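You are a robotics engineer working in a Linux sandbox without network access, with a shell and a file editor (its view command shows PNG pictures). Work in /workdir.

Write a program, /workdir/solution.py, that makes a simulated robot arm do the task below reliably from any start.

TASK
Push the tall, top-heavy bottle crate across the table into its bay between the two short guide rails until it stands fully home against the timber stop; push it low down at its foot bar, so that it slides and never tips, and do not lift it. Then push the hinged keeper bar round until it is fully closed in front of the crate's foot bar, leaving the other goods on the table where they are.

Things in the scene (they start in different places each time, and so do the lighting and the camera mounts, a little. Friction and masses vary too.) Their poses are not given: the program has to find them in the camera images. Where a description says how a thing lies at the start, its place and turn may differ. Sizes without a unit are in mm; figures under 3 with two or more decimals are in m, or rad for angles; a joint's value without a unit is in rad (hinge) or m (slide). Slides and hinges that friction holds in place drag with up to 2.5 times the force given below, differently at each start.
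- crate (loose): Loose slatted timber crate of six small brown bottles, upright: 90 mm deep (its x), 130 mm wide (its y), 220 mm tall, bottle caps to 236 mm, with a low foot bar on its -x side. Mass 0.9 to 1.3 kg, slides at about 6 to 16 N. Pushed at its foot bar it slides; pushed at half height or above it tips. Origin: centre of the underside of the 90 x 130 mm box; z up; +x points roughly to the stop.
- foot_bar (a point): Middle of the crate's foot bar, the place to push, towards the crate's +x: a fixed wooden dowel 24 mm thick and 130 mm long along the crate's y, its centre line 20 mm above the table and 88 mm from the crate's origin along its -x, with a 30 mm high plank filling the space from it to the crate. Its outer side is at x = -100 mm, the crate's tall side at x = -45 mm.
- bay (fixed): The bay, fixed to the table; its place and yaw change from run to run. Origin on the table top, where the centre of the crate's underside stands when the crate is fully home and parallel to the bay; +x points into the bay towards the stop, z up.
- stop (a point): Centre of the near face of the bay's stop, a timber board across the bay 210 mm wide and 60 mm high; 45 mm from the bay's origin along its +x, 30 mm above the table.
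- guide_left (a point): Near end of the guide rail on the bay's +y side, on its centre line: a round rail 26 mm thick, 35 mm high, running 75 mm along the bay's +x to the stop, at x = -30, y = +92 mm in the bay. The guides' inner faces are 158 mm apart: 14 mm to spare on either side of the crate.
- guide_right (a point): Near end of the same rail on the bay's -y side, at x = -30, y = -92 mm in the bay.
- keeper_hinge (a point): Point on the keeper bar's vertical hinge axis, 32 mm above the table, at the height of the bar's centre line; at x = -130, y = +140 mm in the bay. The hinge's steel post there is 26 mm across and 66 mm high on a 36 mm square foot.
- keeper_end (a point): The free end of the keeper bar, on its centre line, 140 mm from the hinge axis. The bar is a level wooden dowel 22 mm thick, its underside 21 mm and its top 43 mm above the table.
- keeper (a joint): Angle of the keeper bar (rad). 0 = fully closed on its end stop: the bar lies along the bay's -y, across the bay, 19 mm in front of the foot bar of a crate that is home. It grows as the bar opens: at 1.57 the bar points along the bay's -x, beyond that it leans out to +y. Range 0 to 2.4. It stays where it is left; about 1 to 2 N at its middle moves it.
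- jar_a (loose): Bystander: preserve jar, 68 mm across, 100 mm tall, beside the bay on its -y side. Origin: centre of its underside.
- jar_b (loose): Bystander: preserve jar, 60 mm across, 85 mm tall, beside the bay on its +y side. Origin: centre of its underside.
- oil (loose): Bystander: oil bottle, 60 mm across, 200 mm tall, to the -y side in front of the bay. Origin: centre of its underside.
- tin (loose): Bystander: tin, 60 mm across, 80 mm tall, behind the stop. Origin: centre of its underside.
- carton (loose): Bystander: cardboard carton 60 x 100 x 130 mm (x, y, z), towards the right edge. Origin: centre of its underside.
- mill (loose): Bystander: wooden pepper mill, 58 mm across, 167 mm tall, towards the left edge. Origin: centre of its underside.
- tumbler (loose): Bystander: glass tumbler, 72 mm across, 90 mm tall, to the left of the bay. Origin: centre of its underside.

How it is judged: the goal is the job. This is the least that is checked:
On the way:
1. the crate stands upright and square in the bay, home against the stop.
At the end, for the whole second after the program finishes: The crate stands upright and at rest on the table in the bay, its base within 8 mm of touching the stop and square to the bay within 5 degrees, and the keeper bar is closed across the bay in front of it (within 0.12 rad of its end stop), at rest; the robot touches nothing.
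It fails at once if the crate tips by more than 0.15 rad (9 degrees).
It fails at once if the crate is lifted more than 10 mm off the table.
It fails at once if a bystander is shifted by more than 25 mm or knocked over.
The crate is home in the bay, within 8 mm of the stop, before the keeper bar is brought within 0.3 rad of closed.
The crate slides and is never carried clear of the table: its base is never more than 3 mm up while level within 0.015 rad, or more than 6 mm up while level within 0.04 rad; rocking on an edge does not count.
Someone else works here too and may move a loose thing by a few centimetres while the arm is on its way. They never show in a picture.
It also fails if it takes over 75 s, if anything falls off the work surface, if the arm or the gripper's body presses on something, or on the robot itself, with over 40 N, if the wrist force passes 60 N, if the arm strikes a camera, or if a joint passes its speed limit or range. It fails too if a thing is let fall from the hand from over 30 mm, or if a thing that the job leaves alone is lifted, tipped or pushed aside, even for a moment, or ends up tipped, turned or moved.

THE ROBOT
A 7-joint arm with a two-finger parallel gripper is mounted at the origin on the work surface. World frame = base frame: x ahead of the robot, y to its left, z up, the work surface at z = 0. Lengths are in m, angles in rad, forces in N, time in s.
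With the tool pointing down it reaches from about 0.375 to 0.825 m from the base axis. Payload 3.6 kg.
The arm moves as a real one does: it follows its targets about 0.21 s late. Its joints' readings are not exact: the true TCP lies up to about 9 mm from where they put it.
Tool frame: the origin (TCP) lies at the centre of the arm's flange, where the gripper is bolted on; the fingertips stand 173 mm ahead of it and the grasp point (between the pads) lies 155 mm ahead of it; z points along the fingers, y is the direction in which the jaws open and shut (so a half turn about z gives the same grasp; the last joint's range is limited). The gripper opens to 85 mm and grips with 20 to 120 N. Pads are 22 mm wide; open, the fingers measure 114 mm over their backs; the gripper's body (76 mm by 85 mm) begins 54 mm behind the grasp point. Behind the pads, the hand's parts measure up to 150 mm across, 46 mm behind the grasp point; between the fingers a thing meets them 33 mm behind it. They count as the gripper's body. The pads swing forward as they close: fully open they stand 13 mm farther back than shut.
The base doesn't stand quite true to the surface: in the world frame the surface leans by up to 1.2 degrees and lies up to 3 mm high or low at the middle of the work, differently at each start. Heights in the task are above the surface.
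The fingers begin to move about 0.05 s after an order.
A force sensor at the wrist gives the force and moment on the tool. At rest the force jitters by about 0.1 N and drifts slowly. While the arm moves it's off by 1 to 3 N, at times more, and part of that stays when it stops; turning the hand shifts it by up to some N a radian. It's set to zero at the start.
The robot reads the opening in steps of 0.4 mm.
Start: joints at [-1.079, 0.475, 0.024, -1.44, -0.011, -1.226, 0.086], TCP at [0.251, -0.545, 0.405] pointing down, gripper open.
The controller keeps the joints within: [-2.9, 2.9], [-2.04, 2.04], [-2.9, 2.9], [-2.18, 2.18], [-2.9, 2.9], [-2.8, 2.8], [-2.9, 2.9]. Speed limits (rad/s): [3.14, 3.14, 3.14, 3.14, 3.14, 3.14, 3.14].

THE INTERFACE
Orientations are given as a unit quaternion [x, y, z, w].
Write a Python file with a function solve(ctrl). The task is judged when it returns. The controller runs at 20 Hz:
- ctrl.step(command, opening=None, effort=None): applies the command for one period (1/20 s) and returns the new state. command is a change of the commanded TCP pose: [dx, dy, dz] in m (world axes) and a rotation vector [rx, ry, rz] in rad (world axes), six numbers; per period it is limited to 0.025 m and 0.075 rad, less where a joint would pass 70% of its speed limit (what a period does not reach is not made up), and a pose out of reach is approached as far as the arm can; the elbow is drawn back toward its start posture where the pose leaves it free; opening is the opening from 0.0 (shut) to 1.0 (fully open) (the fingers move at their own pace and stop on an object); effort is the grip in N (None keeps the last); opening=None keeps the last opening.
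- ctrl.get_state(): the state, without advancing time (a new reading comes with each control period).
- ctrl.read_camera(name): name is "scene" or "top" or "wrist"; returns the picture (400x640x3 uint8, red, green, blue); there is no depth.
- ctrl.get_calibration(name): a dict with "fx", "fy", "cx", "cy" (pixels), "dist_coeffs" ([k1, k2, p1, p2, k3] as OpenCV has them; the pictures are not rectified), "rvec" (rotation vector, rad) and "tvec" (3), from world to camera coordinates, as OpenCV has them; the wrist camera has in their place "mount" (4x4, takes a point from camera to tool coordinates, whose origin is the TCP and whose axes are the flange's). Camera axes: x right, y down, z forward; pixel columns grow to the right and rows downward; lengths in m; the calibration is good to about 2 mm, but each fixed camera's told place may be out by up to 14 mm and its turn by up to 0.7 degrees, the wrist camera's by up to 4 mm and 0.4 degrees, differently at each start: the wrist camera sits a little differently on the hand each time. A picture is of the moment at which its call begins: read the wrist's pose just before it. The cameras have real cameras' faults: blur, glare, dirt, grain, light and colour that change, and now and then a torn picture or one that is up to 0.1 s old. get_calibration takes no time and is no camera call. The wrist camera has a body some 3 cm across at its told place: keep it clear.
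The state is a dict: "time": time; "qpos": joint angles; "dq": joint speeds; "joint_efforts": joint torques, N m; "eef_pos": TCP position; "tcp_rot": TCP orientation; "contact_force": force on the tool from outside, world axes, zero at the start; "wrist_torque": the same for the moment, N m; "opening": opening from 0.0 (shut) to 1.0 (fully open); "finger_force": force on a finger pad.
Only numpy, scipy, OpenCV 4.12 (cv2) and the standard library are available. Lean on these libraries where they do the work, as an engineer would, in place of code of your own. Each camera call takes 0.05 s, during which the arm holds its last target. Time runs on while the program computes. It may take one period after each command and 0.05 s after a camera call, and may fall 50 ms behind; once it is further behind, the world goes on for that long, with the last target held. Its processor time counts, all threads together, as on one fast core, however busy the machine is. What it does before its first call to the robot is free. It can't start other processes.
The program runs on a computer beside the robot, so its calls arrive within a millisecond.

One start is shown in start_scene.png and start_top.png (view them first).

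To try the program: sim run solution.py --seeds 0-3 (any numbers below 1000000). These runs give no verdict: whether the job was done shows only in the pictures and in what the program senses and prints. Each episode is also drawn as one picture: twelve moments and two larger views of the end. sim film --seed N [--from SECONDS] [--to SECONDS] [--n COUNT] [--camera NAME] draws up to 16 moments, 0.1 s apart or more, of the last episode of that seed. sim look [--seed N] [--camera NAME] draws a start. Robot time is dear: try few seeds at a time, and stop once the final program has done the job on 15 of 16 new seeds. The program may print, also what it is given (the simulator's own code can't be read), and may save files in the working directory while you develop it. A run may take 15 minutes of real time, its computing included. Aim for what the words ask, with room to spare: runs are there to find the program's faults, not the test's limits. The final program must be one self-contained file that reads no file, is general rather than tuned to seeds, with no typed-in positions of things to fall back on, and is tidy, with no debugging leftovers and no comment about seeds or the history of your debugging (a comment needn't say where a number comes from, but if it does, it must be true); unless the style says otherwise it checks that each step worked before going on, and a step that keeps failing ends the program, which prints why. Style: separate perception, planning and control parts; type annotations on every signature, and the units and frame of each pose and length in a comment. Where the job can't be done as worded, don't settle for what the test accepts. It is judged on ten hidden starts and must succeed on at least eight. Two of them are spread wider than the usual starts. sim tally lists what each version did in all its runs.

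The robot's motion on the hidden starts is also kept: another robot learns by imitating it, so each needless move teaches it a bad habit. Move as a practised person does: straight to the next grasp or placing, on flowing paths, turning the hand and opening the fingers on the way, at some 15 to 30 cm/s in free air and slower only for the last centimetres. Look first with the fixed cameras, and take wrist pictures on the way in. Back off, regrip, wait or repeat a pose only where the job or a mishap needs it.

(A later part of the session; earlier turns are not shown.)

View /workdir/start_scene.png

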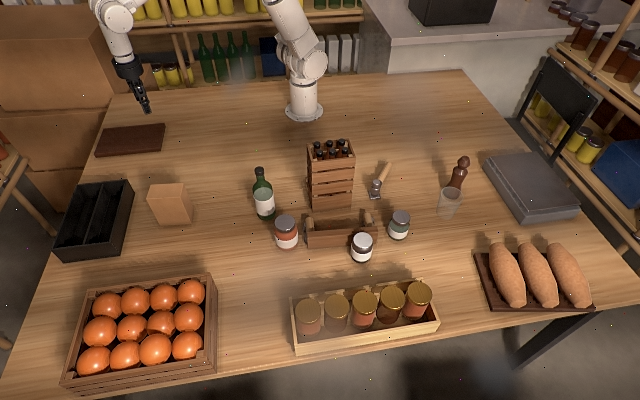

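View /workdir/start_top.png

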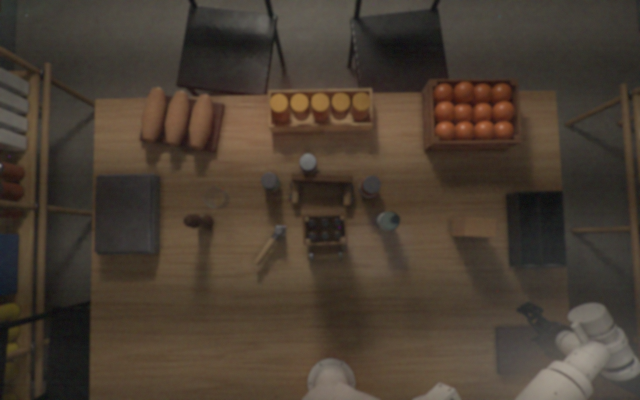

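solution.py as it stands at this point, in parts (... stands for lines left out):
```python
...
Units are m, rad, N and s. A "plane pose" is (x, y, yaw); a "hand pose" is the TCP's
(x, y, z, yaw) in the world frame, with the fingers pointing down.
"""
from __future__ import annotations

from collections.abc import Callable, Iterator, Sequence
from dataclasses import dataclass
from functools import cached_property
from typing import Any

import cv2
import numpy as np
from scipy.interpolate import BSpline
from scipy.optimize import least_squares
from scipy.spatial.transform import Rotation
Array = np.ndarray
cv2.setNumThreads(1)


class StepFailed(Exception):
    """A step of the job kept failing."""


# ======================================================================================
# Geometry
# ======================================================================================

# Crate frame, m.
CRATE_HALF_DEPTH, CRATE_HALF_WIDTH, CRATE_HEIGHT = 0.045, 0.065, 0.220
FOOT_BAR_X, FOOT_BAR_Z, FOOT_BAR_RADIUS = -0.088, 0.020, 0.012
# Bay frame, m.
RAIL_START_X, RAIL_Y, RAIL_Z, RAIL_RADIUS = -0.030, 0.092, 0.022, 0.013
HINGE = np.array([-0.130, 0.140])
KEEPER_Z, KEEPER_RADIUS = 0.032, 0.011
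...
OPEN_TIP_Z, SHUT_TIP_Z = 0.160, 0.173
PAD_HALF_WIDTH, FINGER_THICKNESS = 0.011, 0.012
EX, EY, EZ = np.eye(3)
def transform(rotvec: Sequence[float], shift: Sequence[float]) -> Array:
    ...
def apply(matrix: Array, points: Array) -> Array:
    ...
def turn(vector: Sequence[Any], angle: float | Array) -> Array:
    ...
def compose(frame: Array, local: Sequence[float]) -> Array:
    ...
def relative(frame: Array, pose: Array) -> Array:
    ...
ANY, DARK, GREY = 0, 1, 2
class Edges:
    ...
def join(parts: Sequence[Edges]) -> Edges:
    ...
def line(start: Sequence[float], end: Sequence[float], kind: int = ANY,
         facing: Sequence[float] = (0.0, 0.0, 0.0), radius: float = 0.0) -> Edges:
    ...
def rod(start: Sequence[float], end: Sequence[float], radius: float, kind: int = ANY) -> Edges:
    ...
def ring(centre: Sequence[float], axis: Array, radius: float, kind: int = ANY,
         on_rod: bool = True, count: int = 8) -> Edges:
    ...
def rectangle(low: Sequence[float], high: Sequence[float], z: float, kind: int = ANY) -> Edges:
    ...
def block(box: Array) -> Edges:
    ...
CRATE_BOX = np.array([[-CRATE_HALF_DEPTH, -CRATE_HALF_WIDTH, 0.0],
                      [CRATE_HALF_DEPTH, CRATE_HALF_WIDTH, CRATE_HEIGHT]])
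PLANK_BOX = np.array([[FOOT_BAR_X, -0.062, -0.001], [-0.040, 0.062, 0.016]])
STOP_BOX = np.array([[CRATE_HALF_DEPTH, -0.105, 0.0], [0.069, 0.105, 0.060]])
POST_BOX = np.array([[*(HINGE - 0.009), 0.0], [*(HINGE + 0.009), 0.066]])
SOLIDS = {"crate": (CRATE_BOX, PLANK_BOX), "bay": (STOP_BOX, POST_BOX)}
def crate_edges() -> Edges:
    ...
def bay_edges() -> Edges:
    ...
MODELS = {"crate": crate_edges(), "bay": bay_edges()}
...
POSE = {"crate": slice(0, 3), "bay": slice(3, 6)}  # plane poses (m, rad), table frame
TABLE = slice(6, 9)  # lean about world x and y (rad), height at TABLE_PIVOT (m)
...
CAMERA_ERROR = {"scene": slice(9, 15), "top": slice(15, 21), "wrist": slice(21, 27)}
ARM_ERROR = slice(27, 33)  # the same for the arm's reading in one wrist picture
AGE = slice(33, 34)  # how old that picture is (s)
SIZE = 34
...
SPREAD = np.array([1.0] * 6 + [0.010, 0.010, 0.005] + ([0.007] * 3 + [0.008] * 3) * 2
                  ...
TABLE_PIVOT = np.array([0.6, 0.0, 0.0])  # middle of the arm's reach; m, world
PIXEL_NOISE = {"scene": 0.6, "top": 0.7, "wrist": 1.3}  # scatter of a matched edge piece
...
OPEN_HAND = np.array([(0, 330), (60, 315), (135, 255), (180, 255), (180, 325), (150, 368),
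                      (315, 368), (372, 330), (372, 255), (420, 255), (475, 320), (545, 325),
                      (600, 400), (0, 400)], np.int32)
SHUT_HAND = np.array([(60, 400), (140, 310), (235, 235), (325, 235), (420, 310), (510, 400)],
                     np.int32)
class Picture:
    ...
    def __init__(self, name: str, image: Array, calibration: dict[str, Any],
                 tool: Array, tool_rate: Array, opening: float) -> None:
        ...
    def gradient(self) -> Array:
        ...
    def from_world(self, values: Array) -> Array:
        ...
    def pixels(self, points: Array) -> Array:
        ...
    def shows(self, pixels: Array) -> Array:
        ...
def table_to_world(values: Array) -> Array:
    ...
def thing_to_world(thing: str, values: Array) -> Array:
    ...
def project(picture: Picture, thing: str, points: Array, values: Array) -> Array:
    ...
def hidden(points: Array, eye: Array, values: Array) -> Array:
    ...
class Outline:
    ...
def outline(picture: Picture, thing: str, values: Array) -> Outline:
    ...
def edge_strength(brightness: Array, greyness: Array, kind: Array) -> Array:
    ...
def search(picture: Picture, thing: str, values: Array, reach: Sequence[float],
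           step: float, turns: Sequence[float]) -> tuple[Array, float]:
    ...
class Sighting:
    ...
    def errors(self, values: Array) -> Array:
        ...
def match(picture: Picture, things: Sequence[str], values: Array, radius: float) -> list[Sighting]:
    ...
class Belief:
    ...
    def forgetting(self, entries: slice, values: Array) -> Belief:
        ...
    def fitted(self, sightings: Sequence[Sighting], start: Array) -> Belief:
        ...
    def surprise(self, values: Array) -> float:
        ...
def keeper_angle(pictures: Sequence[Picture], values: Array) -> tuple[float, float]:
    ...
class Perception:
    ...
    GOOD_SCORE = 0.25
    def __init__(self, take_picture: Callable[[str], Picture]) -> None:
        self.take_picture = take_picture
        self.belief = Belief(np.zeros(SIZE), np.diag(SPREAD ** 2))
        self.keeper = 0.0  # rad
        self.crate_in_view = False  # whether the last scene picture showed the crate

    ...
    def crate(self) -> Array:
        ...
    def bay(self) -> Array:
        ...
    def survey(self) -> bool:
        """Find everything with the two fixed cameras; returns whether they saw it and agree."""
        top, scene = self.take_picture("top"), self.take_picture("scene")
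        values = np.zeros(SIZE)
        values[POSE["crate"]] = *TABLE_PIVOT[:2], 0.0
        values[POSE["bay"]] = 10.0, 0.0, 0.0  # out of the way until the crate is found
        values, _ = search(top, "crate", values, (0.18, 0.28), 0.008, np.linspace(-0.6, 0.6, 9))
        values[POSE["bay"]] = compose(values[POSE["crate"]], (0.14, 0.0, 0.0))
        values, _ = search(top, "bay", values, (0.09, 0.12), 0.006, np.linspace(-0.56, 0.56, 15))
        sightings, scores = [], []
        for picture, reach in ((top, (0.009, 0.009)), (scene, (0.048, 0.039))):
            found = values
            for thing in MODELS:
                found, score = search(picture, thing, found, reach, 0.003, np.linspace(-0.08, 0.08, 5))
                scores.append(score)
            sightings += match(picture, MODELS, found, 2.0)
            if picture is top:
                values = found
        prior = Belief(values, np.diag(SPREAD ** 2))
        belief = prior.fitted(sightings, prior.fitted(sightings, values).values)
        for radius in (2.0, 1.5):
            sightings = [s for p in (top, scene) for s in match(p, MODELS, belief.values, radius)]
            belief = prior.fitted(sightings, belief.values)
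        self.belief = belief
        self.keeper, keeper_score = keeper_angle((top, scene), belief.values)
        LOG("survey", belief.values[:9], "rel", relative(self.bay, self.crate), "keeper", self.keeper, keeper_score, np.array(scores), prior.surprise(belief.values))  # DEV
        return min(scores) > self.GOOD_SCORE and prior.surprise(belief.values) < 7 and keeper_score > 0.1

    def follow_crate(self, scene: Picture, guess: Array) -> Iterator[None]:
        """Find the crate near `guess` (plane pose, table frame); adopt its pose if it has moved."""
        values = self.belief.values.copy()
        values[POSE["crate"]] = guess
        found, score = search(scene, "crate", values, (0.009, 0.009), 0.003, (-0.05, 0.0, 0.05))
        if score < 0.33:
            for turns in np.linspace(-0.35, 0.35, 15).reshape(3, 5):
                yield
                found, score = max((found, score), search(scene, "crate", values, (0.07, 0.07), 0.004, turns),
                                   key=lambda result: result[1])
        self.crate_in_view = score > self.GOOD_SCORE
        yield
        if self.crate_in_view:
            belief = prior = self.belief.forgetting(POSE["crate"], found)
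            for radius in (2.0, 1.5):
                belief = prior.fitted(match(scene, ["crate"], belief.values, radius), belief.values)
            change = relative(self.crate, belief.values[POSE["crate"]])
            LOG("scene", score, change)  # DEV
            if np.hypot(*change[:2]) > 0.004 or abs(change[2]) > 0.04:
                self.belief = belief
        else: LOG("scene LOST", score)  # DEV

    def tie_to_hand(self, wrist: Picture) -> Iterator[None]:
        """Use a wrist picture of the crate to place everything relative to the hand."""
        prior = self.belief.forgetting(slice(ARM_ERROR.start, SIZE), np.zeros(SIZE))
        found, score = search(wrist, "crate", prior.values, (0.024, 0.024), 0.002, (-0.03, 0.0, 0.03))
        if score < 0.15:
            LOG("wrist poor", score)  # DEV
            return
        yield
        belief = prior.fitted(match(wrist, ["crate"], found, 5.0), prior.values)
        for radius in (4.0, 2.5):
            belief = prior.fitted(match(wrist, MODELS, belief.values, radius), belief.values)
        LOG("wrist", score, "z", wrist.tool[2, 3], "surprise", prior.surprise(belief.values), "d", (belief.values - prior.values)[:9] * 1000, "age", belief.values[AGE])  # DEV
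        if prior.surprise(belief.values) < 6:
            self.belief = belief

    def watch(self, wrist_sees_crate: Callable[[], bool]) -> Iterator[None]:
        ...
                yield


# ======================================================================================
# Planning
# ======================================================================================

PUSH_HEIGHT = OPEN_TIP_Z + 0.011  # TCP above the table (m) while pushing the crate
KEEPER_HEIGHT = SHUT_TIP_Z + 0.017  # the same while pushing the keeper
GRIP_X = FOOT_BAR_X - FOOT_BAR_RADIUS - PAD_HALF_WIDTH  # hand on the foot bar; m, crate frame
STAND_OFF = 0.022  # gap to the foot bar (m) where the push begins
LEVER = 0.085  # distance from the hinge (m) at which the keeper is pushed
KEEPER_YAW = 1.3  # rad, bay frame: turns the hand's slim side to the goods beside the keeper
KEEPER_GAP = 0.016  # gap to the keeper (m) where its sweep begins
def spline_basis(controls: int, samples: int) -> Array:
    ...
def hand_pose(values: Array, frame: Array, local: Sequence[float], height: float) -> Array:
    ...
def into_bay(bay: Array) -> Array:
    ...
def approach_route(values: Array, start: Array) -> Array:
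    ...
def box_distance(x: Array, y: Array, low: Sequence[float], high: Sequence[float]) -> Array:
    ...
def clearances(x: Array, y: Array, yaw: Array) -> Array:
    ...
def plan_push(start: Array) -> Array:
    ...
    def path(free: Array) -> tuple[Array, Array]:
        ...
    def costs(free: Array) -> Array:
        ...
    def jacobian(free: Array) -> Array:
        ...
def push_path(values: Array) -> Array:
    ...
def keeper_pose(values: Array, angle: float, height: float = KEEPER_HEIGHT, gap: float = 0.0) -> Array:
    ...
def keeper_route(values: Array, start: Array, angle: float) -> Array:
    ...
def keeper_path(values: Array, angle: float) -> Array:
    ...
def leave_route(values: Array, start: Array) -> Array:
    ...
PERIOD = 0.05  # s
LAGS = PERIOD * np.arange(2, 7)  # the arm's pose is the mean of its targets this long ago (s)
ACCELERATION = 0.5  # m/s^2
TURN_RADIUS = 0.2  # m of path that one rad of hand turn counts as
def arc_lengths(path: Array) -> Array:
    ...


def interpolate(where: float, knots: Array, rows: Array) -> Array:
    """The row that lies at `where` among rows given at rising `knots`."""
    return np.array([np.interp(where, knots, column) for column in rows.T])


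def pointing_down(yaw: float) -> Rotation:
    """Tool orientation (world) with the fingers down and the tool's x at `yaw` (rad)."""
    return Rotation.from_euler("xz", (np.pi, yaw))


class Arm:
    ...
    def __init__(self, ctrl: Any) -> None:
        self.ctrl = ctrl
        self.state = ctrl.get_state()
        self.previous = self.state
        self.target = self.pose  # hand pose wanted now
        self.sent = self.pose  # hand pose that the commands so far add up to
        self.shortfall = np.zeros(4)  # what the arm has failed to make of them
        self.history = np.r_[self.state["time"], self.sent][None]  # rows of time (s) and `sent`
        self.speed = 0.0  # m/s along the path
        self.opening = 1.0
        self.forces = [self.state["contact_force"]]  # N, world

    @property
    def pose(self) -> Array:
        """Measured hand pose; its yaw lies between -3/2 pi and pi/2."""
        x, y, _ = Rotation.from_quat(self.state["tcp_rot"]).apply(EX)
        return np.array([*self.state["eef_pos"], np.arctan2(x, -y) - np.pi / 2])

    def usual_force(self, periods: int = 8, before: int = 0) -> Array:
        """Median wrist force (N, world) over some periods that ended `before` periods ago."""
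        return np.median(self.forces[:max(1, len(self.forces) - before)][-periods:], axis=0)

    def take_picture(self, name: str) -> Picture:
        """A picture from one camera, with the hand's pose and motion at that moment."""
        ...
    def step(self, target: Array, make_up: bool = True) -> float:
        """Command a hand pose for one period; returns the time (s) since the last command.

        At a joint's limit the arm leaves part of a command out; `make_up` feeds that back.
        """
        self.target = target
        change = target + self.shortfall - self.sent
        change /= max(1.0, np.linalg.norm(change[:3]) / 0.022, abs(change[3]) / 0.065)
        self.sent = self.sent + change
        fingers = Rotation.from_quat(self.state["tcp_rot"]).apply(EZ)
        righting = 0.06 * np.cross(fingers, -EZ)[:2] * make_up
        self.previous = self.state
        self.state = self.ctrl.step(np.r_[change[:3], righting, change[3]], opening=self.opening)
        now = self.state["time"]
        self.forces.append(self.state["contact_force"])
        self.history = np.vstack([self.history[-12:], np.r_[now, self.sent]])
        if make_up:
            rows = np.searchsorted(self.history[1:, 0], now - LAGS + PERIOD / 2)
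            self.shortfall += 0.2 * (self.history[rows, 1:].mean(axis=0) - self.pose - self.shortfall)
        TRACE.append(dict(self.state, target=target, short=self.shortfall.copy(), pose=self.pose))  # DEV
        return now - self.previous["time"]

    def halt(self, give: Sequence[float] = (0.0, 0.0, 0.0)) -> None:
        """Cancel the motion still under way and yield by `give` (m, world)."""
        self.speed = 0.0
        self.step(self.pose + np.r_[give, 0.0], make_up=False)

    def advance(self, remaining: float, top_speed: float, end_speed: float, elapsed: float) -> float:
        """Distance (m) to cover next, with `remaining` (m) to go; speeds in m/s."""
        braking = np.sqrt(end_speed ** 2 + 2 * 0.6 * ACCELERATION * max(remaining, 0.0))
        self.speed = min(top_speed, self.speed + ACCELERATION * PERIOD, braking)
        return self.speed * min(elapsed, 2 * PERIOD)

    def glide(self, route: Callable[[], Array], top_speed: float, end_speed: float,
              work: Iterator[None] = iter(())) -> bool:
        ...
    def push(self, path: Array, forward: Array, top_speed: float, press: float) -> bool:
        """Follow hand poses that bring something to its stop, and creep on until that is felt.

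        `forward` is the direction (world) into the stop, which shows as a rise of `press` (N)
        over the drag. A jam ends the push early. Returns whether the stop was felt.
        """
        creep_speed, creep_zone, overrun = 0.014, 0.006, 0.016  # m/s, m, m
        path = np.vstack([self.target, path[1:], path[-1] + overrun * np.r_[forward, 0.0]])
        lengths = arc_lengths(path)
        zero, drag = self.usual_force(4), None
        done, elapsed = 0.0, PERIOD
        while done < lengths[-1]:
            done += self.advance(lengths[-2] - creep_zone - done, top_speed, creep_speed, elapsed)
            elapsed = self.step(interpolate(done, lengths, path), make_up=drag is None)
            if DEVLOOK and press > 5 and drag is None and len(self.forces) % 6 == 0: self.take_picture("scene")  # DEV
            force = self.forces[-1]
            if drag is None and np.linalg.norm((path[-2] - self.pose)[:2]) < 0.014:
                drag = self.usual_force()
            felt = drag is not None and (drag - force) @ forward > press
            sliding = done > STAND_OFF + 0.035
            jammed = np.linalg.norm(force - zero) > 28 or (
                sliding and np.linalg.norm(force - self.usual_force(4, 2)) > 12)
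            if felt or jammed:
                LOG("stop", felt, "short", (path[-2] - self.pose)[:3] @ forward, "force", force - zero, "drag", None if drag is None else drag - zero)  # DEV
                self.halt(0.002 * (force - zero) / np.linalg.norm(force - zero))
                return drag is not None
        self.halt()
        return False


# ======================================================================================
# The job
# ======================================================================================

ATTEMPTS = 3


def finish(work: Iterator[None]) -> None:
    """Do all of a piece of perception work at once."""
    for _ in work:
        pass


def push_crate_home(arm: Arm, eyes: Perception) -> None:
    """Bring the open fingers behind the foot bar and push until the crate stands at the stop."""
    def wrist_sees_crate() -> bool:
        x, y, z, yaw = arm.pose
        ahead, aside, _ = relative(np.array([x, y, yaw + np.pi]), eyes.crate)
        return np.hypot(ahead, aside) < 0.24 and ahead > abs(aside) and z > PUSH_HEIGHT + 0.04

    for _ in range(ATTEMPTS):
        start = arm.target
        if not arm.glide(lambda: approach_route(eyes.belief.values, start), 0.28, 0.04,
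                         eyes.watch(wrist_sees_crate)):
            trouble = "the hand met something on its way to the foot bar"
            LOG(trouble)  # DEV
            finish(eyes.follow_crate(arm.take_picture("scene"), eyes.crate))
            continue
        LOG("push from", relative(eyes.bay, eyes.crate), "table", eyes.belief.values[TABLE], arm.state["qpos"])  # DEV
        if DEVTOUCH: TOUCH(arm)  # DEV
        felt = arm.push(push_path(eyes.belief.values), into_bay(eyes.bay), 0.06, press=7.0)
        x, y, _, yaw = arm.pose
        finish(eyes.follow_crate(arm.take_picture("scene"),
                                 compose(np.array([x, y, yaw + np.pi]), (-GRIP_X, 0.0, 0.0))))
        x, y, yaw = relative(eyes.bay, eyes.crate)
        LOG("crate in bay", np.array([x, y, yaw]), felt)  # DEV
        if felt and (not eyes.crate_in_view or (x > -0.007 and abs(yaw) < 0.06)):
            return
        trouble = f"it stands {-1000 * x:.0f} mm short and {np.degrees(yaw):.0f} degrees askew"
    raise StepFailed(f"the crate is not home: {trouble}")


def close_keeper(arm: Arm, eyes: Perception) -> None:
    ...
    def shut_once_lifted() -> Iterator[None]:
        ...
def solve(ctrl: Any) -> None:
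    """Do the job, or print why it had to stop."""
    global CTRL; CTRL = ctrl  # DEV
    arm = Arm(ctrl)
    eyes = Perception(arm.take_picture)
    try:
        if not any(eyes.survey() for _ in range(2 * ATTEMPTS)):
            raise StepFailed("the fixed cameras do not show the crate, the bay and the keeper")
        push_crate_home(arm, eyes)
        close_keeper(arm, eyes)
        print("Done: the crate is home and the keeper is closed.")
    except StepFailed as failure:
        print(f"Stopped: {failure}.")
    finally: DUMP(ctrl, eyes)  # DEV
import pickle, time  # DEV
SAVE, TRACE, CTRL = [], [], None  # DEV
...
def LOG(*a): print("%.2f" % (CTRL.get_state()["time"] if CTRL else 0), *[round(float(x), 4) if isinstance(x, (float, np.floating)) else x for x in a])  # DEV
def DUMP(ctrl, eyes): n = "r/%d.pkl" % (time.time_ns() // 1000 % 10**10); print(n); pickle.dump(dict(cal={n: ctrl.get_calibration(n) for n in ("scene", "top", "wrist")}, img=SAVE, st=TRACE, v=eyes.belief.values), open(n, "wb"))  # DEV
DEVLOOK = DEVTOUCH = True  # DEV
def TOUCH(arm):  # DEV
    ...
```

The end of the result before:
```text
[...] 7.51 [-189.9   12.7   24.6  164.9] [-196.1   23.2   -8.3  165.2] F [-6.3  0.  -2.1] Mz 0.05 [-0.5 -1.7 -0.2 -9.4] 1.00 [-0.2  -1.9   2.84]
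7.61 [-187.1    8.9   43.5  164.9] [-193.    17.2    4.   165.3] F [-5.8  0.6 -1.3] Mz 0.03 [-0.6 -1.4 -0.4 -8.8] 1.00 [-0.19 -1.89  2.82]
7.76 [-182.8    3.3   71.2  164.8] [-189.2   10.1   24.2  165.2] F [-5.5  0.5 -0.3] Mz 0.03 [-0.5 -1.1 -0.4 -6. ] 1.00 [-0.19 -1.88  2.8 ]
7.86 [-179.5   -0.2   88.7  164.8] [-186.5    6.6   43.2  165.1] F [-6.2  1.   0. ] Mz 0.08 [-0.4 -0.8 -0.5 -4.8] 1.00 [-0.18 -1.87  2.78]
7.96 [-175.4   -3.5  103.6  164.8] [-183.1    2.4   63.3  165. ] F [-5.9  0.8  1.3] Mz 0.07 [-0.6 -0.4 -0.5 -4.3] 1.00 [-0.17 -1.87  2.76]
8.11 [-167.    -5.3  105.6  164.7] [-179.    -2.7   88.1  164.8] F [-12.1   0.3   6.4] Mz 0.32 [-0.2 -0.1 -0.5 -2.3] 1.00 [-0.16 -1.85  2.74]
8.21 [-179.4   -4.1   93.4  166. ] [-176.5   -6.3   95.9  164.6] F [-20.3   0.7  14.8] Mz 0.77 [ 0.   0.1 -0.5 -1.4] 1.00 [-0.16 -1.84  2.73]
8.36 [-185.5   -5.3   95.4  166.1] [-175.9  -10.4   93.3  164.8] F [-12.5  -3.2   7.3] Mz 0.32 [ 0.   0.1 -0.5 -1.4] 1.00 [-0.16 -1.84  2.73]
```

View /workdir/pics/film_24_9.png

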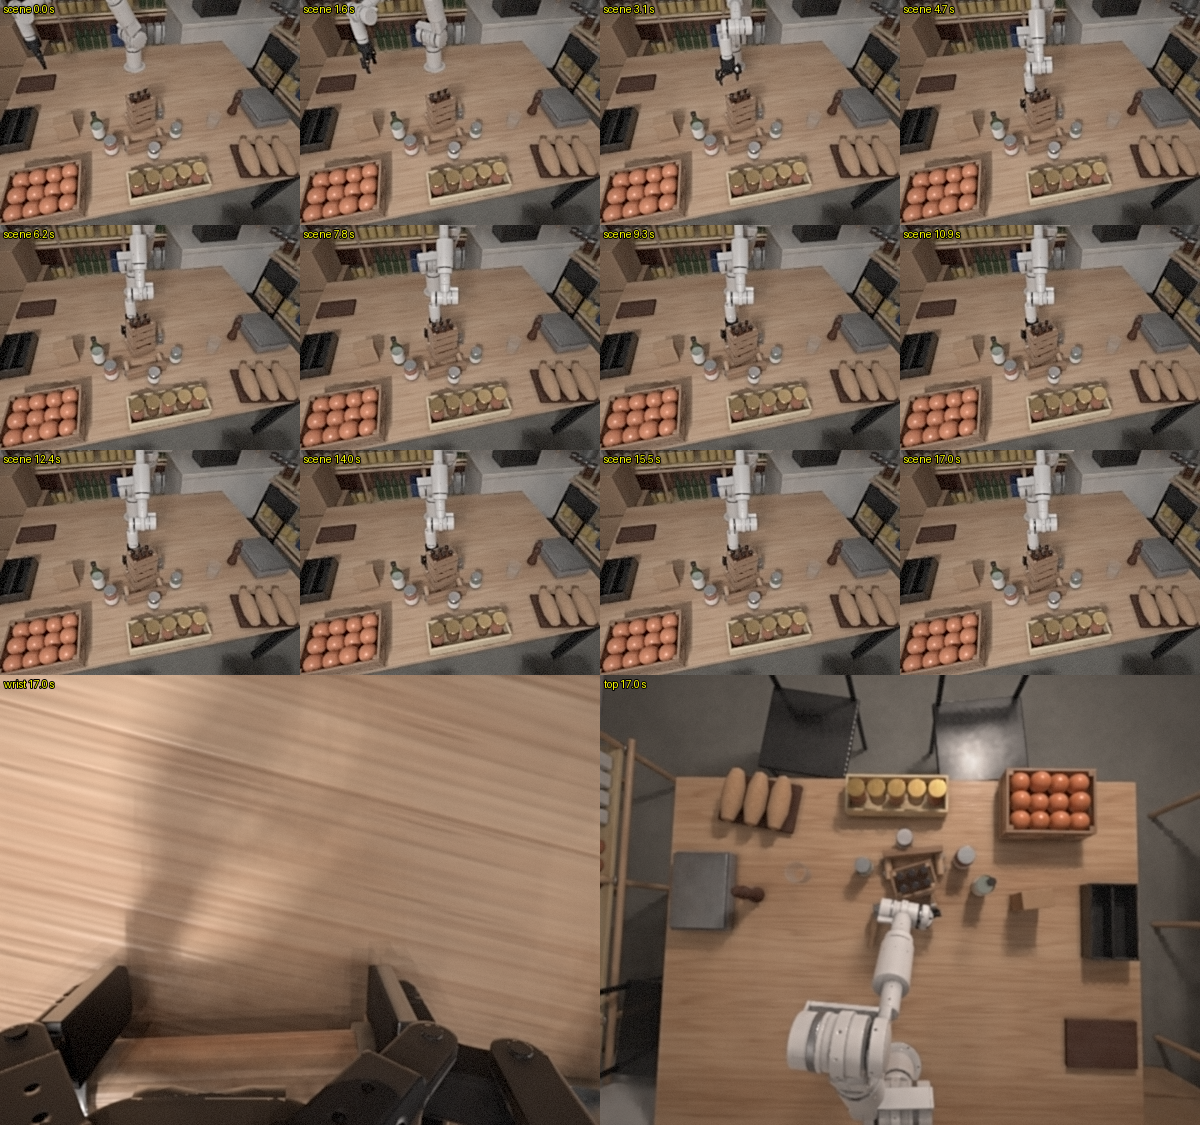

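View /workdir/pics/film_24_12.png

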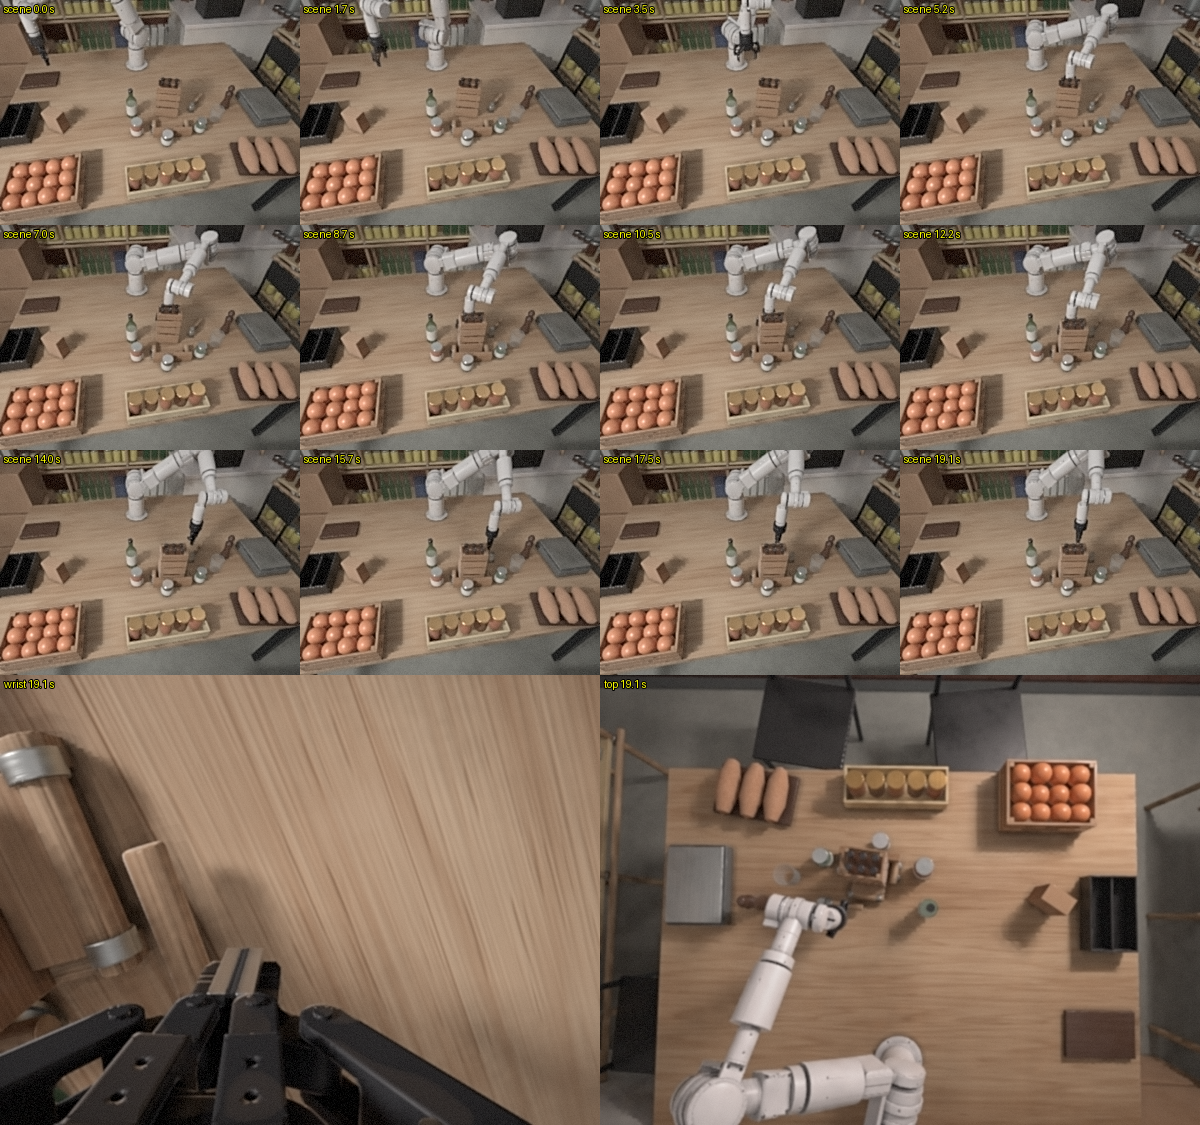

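```bash
cd /workdir; export OPENBLAS_NUM_THREADS=1; cat > e2.py <<'E'
exec(open('ed.py').read())
between("        found, score = search(scene, \"crate\", values, (0.009","        self.crate_in_view = score",'''        found, score = search(scene, "crate", values, (0.006, 0.006), 0.002, (0.0,))
        if score < 0.85 * self.usual_score:
            for turns in np.linspace(-0.35, 0.35, 15).reshape(3, 5):
                yield
                wide = search(scene, "crate", values, (0.07, 0.07), 0.004, turns)
                if wide[1] > score + 0.02:
                    found, score = wide
''')
rep("        self.crate_in_view = False","        self.usual_score = 0.0  # the crate's score in the first scene picture\n        self.crate_in_view = False")
rep("        sightings, scores = [], []","        sightings, scores = [], {}")
rep("scores.append(score)","scores[picture.name, thing] = score")
rep("        self.belief = belief\n        self.keeper,","        self.belief, self.usual_score = belief, scores[\"scene\", \"crate\"]\n        self.keeper,")
rep("np.array(scores)","np.array(list(scores.values()))")
rep("        return min(scores) > self.GOOD_SCORE and prior.surprise(belief.values) < 7 and keeper_score > 0.1",
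"        return (min(scores.values()) > self.GOOD_SCORE and keeper_score > 0.1\n                and prior.surprise(belief.values) < 7)")
rep("score < 0.15:","score < 0.12:")
between("PUSH_HEIGHT =","# ======================================================================================\n# Control",'''# Heights of the TCP above the estimated table (m). That estimate runs about 5 mm low.
PUSH_HEIGHT = OPEN_TIP_Z + 0.018
KEEPER_HEIGHT = SHUT_TIP_Z + 0.020
HOVER_HEIGHT = OPEN_TIP_Z + 0.050  # fingertips just above the foot bar
# Places of the hand along the crate's x (m, crate frame).
PUSH_X = FOOT_BAR_X - FOOT_BAR_RADIUS - PAD_HALF_WIDTH  # fingers against the foot bar
DRAW_X = FOOT_BAR_X - 0.005  # fingertips on top of it
STAND_OFF = 0.020  # gap to the foot bar (m) where the push begins
LEVER = 0.085  # distance from the hinge (m) at which the keeper is pushed
KEEPER_GAP = 0.016  # gap to the keeper (m) where its sweep begins
SAFE_GAP = 0.003  # least planned gap (m) between the crate and the rails


def spline_basis(controls: int, samples: int) -> Array:
    """Matrix that takes control points to samples of their clamped cubic B-spline."""
    knots = np.r_[np.zeros(3), np.linspace(0, 1, controls - 2), np.ones(3)]
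    return BSpline.design_matrix(np.linspace(0, 1, samples), knots, 3).toarray()


def box_distance(x: Array, y: Array, low: Sequence[float], high: Sequence[float]) -> Array:
    """Signed distance (m) of plane points from a rectangle in the same frame."""
    out_x, out_y = np.maximum(low[0] - x, x - high[0]), np.maximum(low[1] - y, y - high[1])
    outside = np.hypot(np.maximum(out_x, 0), np.maximum(out_y, 0))
    return outside + np.minimum(np.maximum(out_x, out_y), 0)


def clearances(x: Array, y: Array, yaw: Array) -> Array:
    """Gaps (m) between the crate at these plane poses (bay frame) and the rails and hinge post."""
    inner = RAIL_Y - RAIL_RADIUS
    low, high = (FOOT_BAR_X - FOOT_BAR_RADIUS, -CRATE_HALF_WIDTH), CRATE_BOX[1]
    gaps = [box_distance(*turn((HINGE[0] - x, HINGE[1] - y), -yaw), low, high) - 0.020]
    for side in (-1, 1):
        corner_x, corner_y = turn((CRATE_HALF_DEPTH, side * CRATE_HALF_WIDTH), yaw)
        gaps += [box_distance(x + corner_x, side * (y + corner_y), (RAIL_START_X, inner), (1, 1)),
                 box_distance(*turn((RAIL_START_X - x, side * inner - y), -yaw), low, high)]
    return np.concatenate(gaps, axis=-1)


def push_offset(start: Array) -> float:
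    """Where to push (m, crate's y) a crate at this plane pose (bay frame).

    Pushing off centre, on the side where its front sticks out, steers it in more sharply.
    """
    return float(np.clip(0.5 * (start[1] + CRATE_HALF_DEPTH * start[2]), -0.009, 0.009))


def plan_push(start: Array) -> Array:
    """Plane poses of the crate (n, 3; m, rad, bay frame) from `start` to home.

    Two fingers carry the crate with them as long as the push force stays inside their friction
    cone and its line passes between them. The force follows from an ellipsoid model of the
    crate's friction on the table.
    """
    pressure_x = 0.008  # centre of pressure while sliding; m, crate frame
    gyration = 0.070  # radius over which the table's friction acts (m)
    offset = push_offset(start)
    basis = spline_basis(9, 48)
    share = np.linspace(0.0, 1.0, len(basis))
    x = min(start[0], -0.01) * (1 - 0.5 * share - 0.5 * share ** 2)
    scale = np.array([[0.01], [0.1]])  # units of the free control points: m, rad

    def path(free: Array) -> tuple[Array, Array]:
        controls = np.zeros((*free.shape[:-1], 2, basis.shape[1]))
        controls[..., 0] = start[1:]
        controls[..., 1:-1] = free.reshape(*free.shape[:-1], 2, -1) * scale
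        controls[..., 0, -1] = controls[..., 0, -2]
        curves = controls @ basis.T
        return curves[..., 0, :], curves[..., 1, :]

    def costs(free: Array) -> Array:
        y, yaw = path(free)
        ahead, aside = turn((np.diff(x), np.diff(y)), -yaw[..., 1:])
        ahead = np.maximum(ahead, 1e-4)
        bend = np.diff(yaw) / ahead  # rad/m
        slant = aside / ahead + bend * pressure_x  # of the force, from the crate's x
        # Where the force's line crosses the foot bar, from midway between the fingers (m).
        crossing = -bend * gyration ** 2 - slant * (pressure_x - PUSH_X - PAD_HALF_WIDTH) - offset
        gaps = clearances(x, y, yaw)
        return np.concatenate([
            (crossing + offset) / 0.03, slant / 0.2, bend / 3.0, np.diff(bend), np.diff(slant) / 0.1,
            y[..., -6:] / 0.003, yaw[..., -6:] / 0.02,
            np.maximum(np.abs(crossing) - 0.038, 0) / 0.0002,
            np.maximum(np.abs(slant) - 0.55, 0) / 0.003,
            np.maximum(0.010 - gaps, 0) / 0.002,
            np.maximum(0.006 - gaps, 0) / 0.0004], axis=-1)

    def jacobian(free: Array) -> Array:
        return (costs(free + 1e-5 * np.eye(len(free))) - costs(free)).T / 1e-5

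    guess = (start[1:, None] / scale * np.linspace(0.9, 0.0, basis.shape[1] - 2)).ravel()
    best = least_squares(costs, guess, jacobian, ftol=1e-4, max_nfev=60).x
    return np.column_stack([x, *path(best)])


def room_needed(start: Array) -> float:
    """How far (m) a crate at this plane pose (bay frame) must go back before it can be steered in."""
    for distance in (0.0, 0.025, 0.040):
        plan = plan_push(start - distance * EX)
        gaps = clearances(*plan.T[..., None]).min(axis=1)
        if gaps.min() >= min(SAFE_GAP, gaps[0] - 0.001) and gaps.min() > -0.001:
            return distance
    return 0.055


class Planner:
    """Turns the latest estimate into routes (spline control points) and paths of hand poses."""

    def __init__(self, eyes: Perception) -> None:
        self.eyes = eyes
        # The hand makes its half turn whichever way leaves the last joint more room.
        twists = [self.twist(compose(frame, (PUSH_X, 0.0, 0.0))) for frame in (eyes.crate, eyes.bay)]
        self.half_turn = np.pi if np.mean(twists) > 0.36 else -np.pi

    @staticmethod
    def twist(place: Array) -> float:
        """The last joint's angle (rad), half turn aside, with the hand at a plane pose (world)."""
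        return float(np.arctan2(place[1], place[0]) + 0.1 - place[2])

    @property
    def forward(self) -> Array:
        """Unit vector (world) into the bay, as a change of hand pose."""
        return np.array([*turn((1.0, 0.0), self.eyes.bay[2]), 0.0, 0.0])

    def hand_pose(self, frame: Array, local: Sequence[float], height: float) -> Array:
        """Hand pose `height` (m) above the plane pose `local` of `frame` (table frame).

        At a local yaw of zero the jaws lie along the frame's y, the camera on its -x side.
        """
        x, y, yaw = compose(frame, local)
        surface = apply(table_to_world(self.eyes.belief.values), np.array([x, y, 0.0]))
        return np.array([*(surface + height * EZ), yaw + self.half_turn])

    def crate_at(self, hand: Array, grip: Sequence[float]) -> Array:
        """The crate's plane pose (table frame) if a hand pose touches it at `grip` (m, crate x, y)."""
        return compose(np.array([*hand[:2], hand[3] - self.half_turn]), (-grip[0], -grip[1], 0.0))

    def approach_route(self, start: Array, on_top: bool) -> Array:
        """From the hand pose `start` to just behind the foot bar, or just above it."""
        crate = self.eyes.crate
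        aside = 0.0 if on_top else push_offset(relative(self.eyes.bay, crate))
        x, height = (DRAW_X, HOVER_HEIGHT) if on_top else (PUSH_X - STAND_OFF, PUSH_HEIGHT)
        clear_x = PUSH_X - STAND_OFF - 0.008
        end = self.hand_pose(crate, (x, aside, 0.0), height)
        low = self.hand_pose(crate, (clear_x, aside, 0.0), height + 0.008)
        if np.linalg.norm(start[:2] - end[:2]) < 0.12:
            back = self.hand_pose(crate, (clear_x, aside, 0.0), height)
            back[2:] = max(start[2] + 0.004, back[2]), start[3]
            return np.array([start, start + (back - start) * (0.6, 0.6, 1, 1), back, low, end])
        middle = self.hand_pose(crate, (clear_x, aside, 0.0), PUSH_HEIGHT + 0.11)
        high = self.hand_pose(crate, (clear_x, aside, 0.0), OPEN_TIP_Z + CRATE_HEIGHT + 0.04)
        # An arc about the base passes over the goods and keeps the shoulder from standing upright.
        first, last = (np.array([np.hypot(*p[:2]), np.arctan2(p[1], p[0]), *p[2:]]) for p in (start, high))
        polar = [first + (last - first) * share
                 for share in ((0.35, 0.25, 0.5, 0.3), (0.8, 0.65, 1.0, 0.72))]
        arc = [(*turn((radius, 0.0), bearing), z, yaw) for radius, bearing, z, yaw in polar]
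        return np.array([start, *arc, high, middle, low, end])

    def push_path(self) -> Array:
        """Hand poses that close the gap to the foot bar and push the crate home."""
        crate, bay = self.eyes.crate, self.eyes.bay
        start = relative(bay, crate)
        plan, aside = plan_push(start), push_offset(start)
        LOG("plan clearance", clearances(*plan.T).min(), "yaw range", plan[:, 2].min(), plan[:, 2].max(), "end", plan[-1], aside)  # DEV
        lead_in = [self.hand_pose(crate, (PUSH_X - gap, aside, 0.0), PUSH_HEIGHT)
                   for gap in np.linspace(STAND_OFF, 0.0, 6, endpoint=False)]
        return np.array(lead_in + [self.hand_pose(compose(bay, pose), (PUSH_X, aside, 0.0), PUSH_HEIGHT)
                                   for pose in plan])

    def keeper_pose(self, angle: float, gap: float = 0.0, lift: float = 0.0) -> Array:
        """Hand pose with the shut fingers at the outer side of the keeper at `angle` (rad).

        They stand `gap` (m) off it and `lift` (m) higher. As far as the last joint allows, the
        hand turns its slim side to the goods beside the keeper.
        """
        bay, yaw = self.eyes.bay, 1.3
        if self.half_turn > 0:
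            on_bar = compose(bay, (*(HINGE + turn((-0.02, -LEVER), -angle)), 0.0))
            yaw = min(yaw, self.twist(on_bar) - 0.3)
        fingers = np.hypot(PAD_HALF_WIDTH * np.cos(yaw + angle), FINGER_THICKNESS * np.sin(yaw + angle))
        place = HINGE + turn((-KEEPER_RADIUS - fingers - gap, -LEVER), -angle)
        return self.hand_pose(bay, (*place, yaw), KEEPER_HEIGHT + lift)

    def keeper_route(self, start: Array, angle: float, from_crate: bool) -> Array:
        """From the hand pose `start` to the outer side of the keeper at `angle` (rad)."""
        descent = [self.keeper_pose(angle, KEEPER_GAP + gap, lift)
                   for gap, lift in ((0.004, 0.060), (0.008, 0.030), (0.008, 0.0), (0.0, 0.0))]
        if not from_crate:
            return np.array([start, (*start[:2], descent[0][2], start[3]), *descent])
        back = start - 0.025 * self.forward
        before = self.keeper_pose(angle, -0.07, 0.060)
        before[3] += 0.3 * (start[3] - before[3])
        return np.array([start, back, back + (before - back) * (0.3, 0.3, 0.9, 0.2), before, *descent])

    def keeper_path(self, angle: float) -> Array:
        """Hand poses that close the gap to the keeper at `angle` (rad) and sweep it shut."""
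        gaps = np.interp(np.arange(60), (0, 8), (KEEPER_GAP, 0.0))
        return np.array([self.keeper_pose(*pair) for pair in zip(np.linspace(angle, 0.0, 60), gaps)])

    def leave_route(self, start: Array) -> Array:
        """Back and up from the hand pose `start`."""
        return np.array([start - back * self.forward + (0.0, 0.0, up, 0.0)
                         for back, up in ((0.0, 0.0), (0.012, 0.0), (0.02, 0.03), (0.02, 0.07))])


''')
between("def pointing_down","class Arm","")
rep("        self.target = self.pose  # hand pose wanted now\n        self.sent = self.pose","        self.target = np.zeros(4)  # hand pose wanted now\n        self.target = self.sent = self.pose")
rep("        self.target = self.sent = self.pose  # hand pose that the commands so far add up to","        self.target = self.pose\n        self.sent = self.pose  # hand pose that the commands so far add up to")
rep("        self.target = np.zeros(4)  # hand pose wanted now\n        self.target = self.pose\n        self.sent = self.pose  #","        x, y, _ = Rotation.from_quat(self.state[\"tcp_rot\"]).apply(EX)\n        self.target = np.array([*self.state[\"eef_pos\"], np.arctan2(y, x)])  # hand pose wanted now\n        self.sent = self.target  #")
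between('        """Measured hand pose;',"    def usual_force",'''        """Measured hand pose, its yaw within a half turn of the target's."""
        x, y = turn(Rotation.from_quat(self.state["tcp_rot"]).apply(EX), -self.target[3])
        return np.array([*self.state["eef_pos"], self.target[3] + np.arctan2(y, x)])

''')
rep("abs(change[3]) / 0.065","abs(change[3]) / 0.072")
rep("""        path = np.vstack([self.target, path[1:], path[-1] + overrun * np.r_[forward, 0.0]])""","""        path = np.vstack([self.target, path[1:], path[-1] + overrun * forward])""")
rep("        done, elapsed = 0.0, PERIOD\n        while done < lengths[-1]:","        done, elapsed, lift = 0.0, PERIOD, 0.0\n        while done < lengths[-1]:")
rep("elapsed = self.step(interpolate(done, lengths, path), make_up=drag is None)","target = interpolate(done, lengths, path) + (0.0, 0.0, lift, 0.0)\n            elapsed = self.step(target, make_up=drag is None)")
rep("            if drag is None and np.linalg.norm((path","""            if drag is None and abs(force[2] - zero[2]) > 5:  # on the table, or prying the crate up
                lift = np.clip(lift + 0.0005 * np.sign(force[2] - zero[2]), -0.003, 0.006)
            if drag is None and np.linalg.norm((path""")
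rep("(drag - force) @ forward > press","(drag - force) @ forward[:3] > press")
rep("[:3] @ forward, \"force\""," @ forward, \"lift\", lift, \"force\"")
rep('''        self.halt()
        return False

''','''        self.halt()
        return False

    def draw(self, shift: Array, press: float) -> bool:
        """Press down with `press` (N) and draw what is under the fingertips along by `shift`.

        `shift` is a change of hand pose (m). Returns False if there was nothing to press on.
        """
        target, zero = self.target.copy(), self.usual_force(4)
        lowest = target[2] - 0.028
        while self.forces[-1][2] - zero[2] < 0.3 * press:
            if target[2] < lowest:
                return False
            target = target - (0.0, 0.0, 0.018 * PERIOD, 0.0)
            self.step(target, make_up=False)
        LOG("touch at", target[2] - lowest - 0.028, self.pose[2] - lowest - 0.028)  # DEV
        lowest = target[2] - 0.005  # any deeper, and the crate would be rocking back
        length, done, self.speed = float(np.linalg.norm(shift)), 0.0, 0.0
        while done < length:
            stride = self.advance(length - done, 0.05, 0.02, PERIOD)
            done += stride
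            target = target + shift * stride / length
            target[2] = max(lowest, target[2] + 2.5e-5 * (self.forces[-1][2] - zero[2] - press))
            self.step(target, make_up=False)
        return True

''')
between("def push_crate_home","def solve",'''def push_crate_home(arm: Arm, eyes: Perception, planner: Planner) -> None:
    """Bring the open fingers behind the foot bar and push until the crate stands at the stop."""
    @lru_cache
    def room_for(pose: tuple[float, ...]) -> float:
        return room_needed(np.array(pose))

    def room() -> float:
        return room_for(tuple(np.round(relative(eyes.bay, eyes.crate) / (1, 1, 10), 3) * (1, 1, 10)))

    def wrist_sees_crate() -> bool:
        ahead, aside, yaw = relative(planner.crate_at(arm.pose, (0.0, 0.0)), eyes.crate)
        height = arm.pose[2] - PUSH_HEIGHT
        return ahead < 0.22 and abs(aside) < 0.12 and abs(yaw) < 0.7 and height > 0.04

    def look_again(guess: Array) -> None:
        finish(eyes.follow_crate(arm.take_picture("scene"), guess))

    for _ in range(2 * ATTEMPTS):
        start = arm.target
        if not arm.glide(lambda: planner.approach_route(start, room() > 0), 0.30, 0.04,
                         eyes.watch(wrist_sees_crate)):
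            trouble = "the hand met something on its way to the foot bar"
            LOG(trouble)  # DEV
            look_again(eyes.crate)
            continue
        LOG("push from", relative(eyes.bay, eyes.crate), "room", room(), "table", eyes.belief.values[TABLE], arm.state["qpos"])  # DEV
        if room() > 0:
            trouble = "it is too close to the rails to be steered in and will not come back"
            arm.draw(-room() * planner.forward, press=14.0)
            arm.lift_off()
            look_again(planner.crate_at(arm.pose, (DRAW_X, 0.0)))
            continue
        if DEVTOUCH: TOUCH(arm)  # DEV
        aside = push_offset(relative(eyes.bay, eyes.crate))
        felt = arm.push(planner.push_path(), planner.forward, 0.06, press=7.0)
        look_again(planner.crate_at(arm.pose, (PUSH_X, aside)))
        x, y, yaw = relative(eyes.bay, eyes.crate)
        LOG("crate in bay", np.array([x, y, yaw]), felt)  # DEV
        if felt and (not eyes.crate_in_view or (x > -0.007 and abs(yaw) < 0.08)):
            return
        trouble = f"it stands {-1000 * x:.0f} mm short and {np.degrees(yaw):.0f} degrees askew"
    raise StepFailed(f"the crate is not home: {trouble}")


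def close_keeper(arm: Arm, eyes: Perception, planner: Planner) -> None:
    """Hop over the keeper, shutting the fingers on the way, and sweep it on to its end stop."""
    def shut_once_lifted() -> Iterator[None]:
        while arm.pose[2] < planner.keeper_pose(0.0)[2]:
            yield
        arm.opening = 0.0

    angle = eyes.keeper
    for attempt in range(ATTEMPTS):
        route = planner.keeper_route(arm.target, angle, from_crate=attempt == 0)
        if not arm.glide(lambda: route, 0.26, 0.07, shut_once_lifted()):
            trouble = "the hand met something on its way behind the bar"
            LOG(trouble)  # DEV
            angle = min(angle + 0.2, 2.4)
            continue
        felt = arm.push(planner.keeper_path(angle), planner.forward, 0.15, press=4.0)
        route = planner.leave_route(arm.target)
        arm.glide(lambda: route, 0.18, 0.01)
        arm.settle()
        pictures = [arm.take_picture("wrist"), arm.take_picture("scene")]
        angle, score = keeper_angle(pictures, eyes.belief.values)
        LOG("keeper", angle, score, felt)  # DEV
        if felt and angle < 0.2:
            return
        trouble = f"it stands {angle:.2f} rad open"
    raise StepFailed(f"the keeper is not closed: {trouble}")


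''')
rep("        push_crate_home(arm, eyes)\n        close_keeper(arm, eyes)","        planner = Planner(eyes)\n        LOG(\"half turn\", planner.half_turn)  # DEV\n        push_crate_home(arm, eyes, planner)\n        close_keeper(arm, eyes, planner)")
rep("import cached_property","import cached_property, lru_cache")
rep("    def advance(self",'''    def settle(self) -> None:
        """Let the arm reach its target."""
        for _ in range(4):
            self.step(self.target, make_up=False)

    def lift_off(self) -> None:
        """Raise the fingertips just clear of what they press on."""
        self.speed = 0.0
        for _ in range(4):
            self.step(self.target + (0.0, 0.0, 0.003, 0.0), make_up=False)

    def advance(self''')
open('solution.py','w').write(s)
E
python3 e2.py; sed -i 's/GRIP_X/PUSH_X/' slip.py; cat > pl.py <<'E'
from solution import *
import time
np.set_printoptions(precision=1)
for st in [(-.111,.017,.168),(-.107,.016,.09),(-.127,-.011,-.152),(-.118,-.015,-.07),(-.137,-.004,-.13),(-.128,.015,.128),(-.116,-.02,.145),(-.137,.016,-.2),(-.1,.004,-.07),(-.1,.02,.2),(-.1,.02,0),(-.14,.03,.1),(-.12,-.04,0),(-.13,.045,.1),(-.063,.012,.179),(-.049,-.002,.015),(-.008,0.,.07),(-.1,0,.35)]:
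    st=np.array(st);t=time.process_time();p=plan_push(st);t=time.process_time()-t
    hy=p[:,1]+PUSH_X*np.sin(p[:,2])
    print(st*1000,'gap %.1f'%(1000*clearances(*p.T).min()),'t %.3f'%t,'room',room_needed(st),'yaw',p[::6,2]*100,'hand y',hy[::6]*1000,p[-1]*1000)
E
python3 pl.py
```

```text
[-111.   17.  168.] gap 3.9 t 0.036 room 0.0 yaw [16.8 10.5  8.9 11.2 14.4 15.5  9.3  2.4] hand y [ -1.6   6.3   5.7  -1.8 -10.8 -16.4  -9.5  -0.9] [-0.   1.5  0. ]
[-107.   16.   90.] gap 5.8 t 0.038 room 0.0 yaw [ 9.   6.2  3.9  2.4  1.1 -0.1 -0.4 -0.1] hand y [6.  7.9 8.  6.  4.  4.  3.3 1.8] [-0.   1.1  0. ]
[-127.  -11. -152.] gap 7.9 t 0.019 room 0.0 yaw [-15.2 -12.2  -8.5  -4.5  -1.3   0.4   0.7   0.2] hand y [ 5.8  2.2 -1.6 -4.1 -4.8 -4.6 -3.5 -1.7] [-0.  -0.7  0. ]
[-118.  -15.  -70.] gap 7.7 t 0.016 room 0.0 yaw [-7.  -4.6 -1.9  0.8  2.5  2.7  1.8  0.6] hand y [ -7.2  -9.2 -10.6 -10.6  -9.2  -7.6  -5.1  -2.1] [-0.  -0.8  0. ]
[-137.   -4. -130.] gap 9.0 t 0.010 room 0.0 yaw [-13.  -11.1  -8.7  -5.9  -3.2  -1.2  -0.2  -0. ] hand y [10.4  7.4  4.1  1.1 -1.1 -2.2 -2.3 -1.3] [-0.  -0.7  0. ]
[-128.   15.  128.] gap 7.7 t 0.011 room 0.0 yaw [12.8  9.6  5.7  1.7 -1.3 -2.4 -1.7 -0.5] hand y [0.8 4.3 7.7 9.4 8.9 7.4 5.  2. ] [-0.   0.7  0. ]
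[-116.  -20.  145.] gap 9.1 t 0.008 room 0.0 yaw [14.5 14.7 14.7 14.  12.3  9.5  5.6  1.7] hand y [-36.  -34.3 -31.5 -27.5 -22.4 -16.4  -9.4  -2.9] [-0.  -0.3  0. ]
[-137.   16. -200.] gap 13.0 t 0.006 room 0.0 yaw [-20.  -18.9 -17.4 -15.2 -12.5  -9.1  -5.   -1.3] hand y [38.1 34.7 30.5 25.5 19.7 13.4  6.7  1.4] [-0.  -0.3  0. ]
[-100.    4.  -70.] gap 13.3 t 0.005 room 0.0 yaw [-7.  -6.6 -6.1 -5.4 -4.5 -3.3 -2.  -0.6] hand y [11.8 10.8  9.6  8.1  6.4  4.4  2.3  0.6] [-0.  -0.2  0. ]
[-100.   20.  200.] gap -2.8 t 0.027 room 0.025 yaw [20.  10.   9.5 11.9 14.8 17.2 15.4  6.5] hand y [ -2.1  11.9   9.8   2.6  -5.5 -12.8 -13.7  -4.5] [-0.  3.  0.]
[-100.   20.    0.] gap 5.2 t 0.012 room 0.0 yaw [ 0.  -0.3  1.5  3.   2.3  1.1  0.4  0.1] hand y [20.  17.3 10.6  4.   1.7  2.3  2.4  1.6] [-0.   1.3  0. ]
[-140.   30.  100.] gap 5.8 t 0.028 room 0.0 yaw [10.   4.2 -1.8 -5.4 -6.4 -6.8 -4.3 -1.1] hand y [18.9 24.7 29.3 28.2 21.3 14.   7.8  2.6] [-0.   0.2  0. ]
[-120.  -40.    0.] gap -2.4 t 0.018 room 0.025 yaw [ 0.   7.   5.4  2.1 -1.7 -4.9 -3.7 -1.1] hand y [-40.  -47.2 -39.2 -27.7 -15.1  -3.4   1.   -0.1] [-0.  -1.5  0. ]
[-130.   45.  100.] gap -4.6 t 0.027 room 0.025 yaw [ 10.   -7.8 -14.3 -11.7  -7.3  -2.8   1.4   1.4] hand y [33.9 59.  62.9 50.3 34.3 18.   2.9 -0.9] [-0.   1.6  0. ]
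[-63.  12. 179.] gap -3.5 t 0.017 room 0.04 yaw [17.9 18.9 20.2 21.7 23.4 24.5 21.2 10.6] hand y [ -7.8 -10.5 -13.7 -17.4 -21.6 -24.7 -21.2  -7.1] [-0.   6.4  0. ]
[-49.  -2.  15.] gap 12.3 t 0.005 room 0.0 yaw [1.5 1.5 1.4 1.3 1.1 0.9 0.6 0.3] hand y [-3.7 -3.5 -3.3 -3.1 -2.7 -2.3 -1.7 -1.1] [-0.  -0.7  0. ]
[-8.  0. 70.] gap 11.0 t 0.006 room 0.0 yaw [7.  6.7 6.3 5.7 5.  4.  2.7 1.3] hand y [-7.8 -7.3 -6.7 -5.9 -4.8 -3.4 -1.7  0.3] [-0.   1.9  0. ]
[-100.    0.  350.] gap 5.2 t 0.019 room 0.0 yaw [35.  29.  24.  21.8 20.7 16.3  9.1  2.8] hand y [-38.1 -29.4 -22.8 -21.3 -21.8 -17.5  -9.   -1.4] [-0.   1.9  0. ]
```

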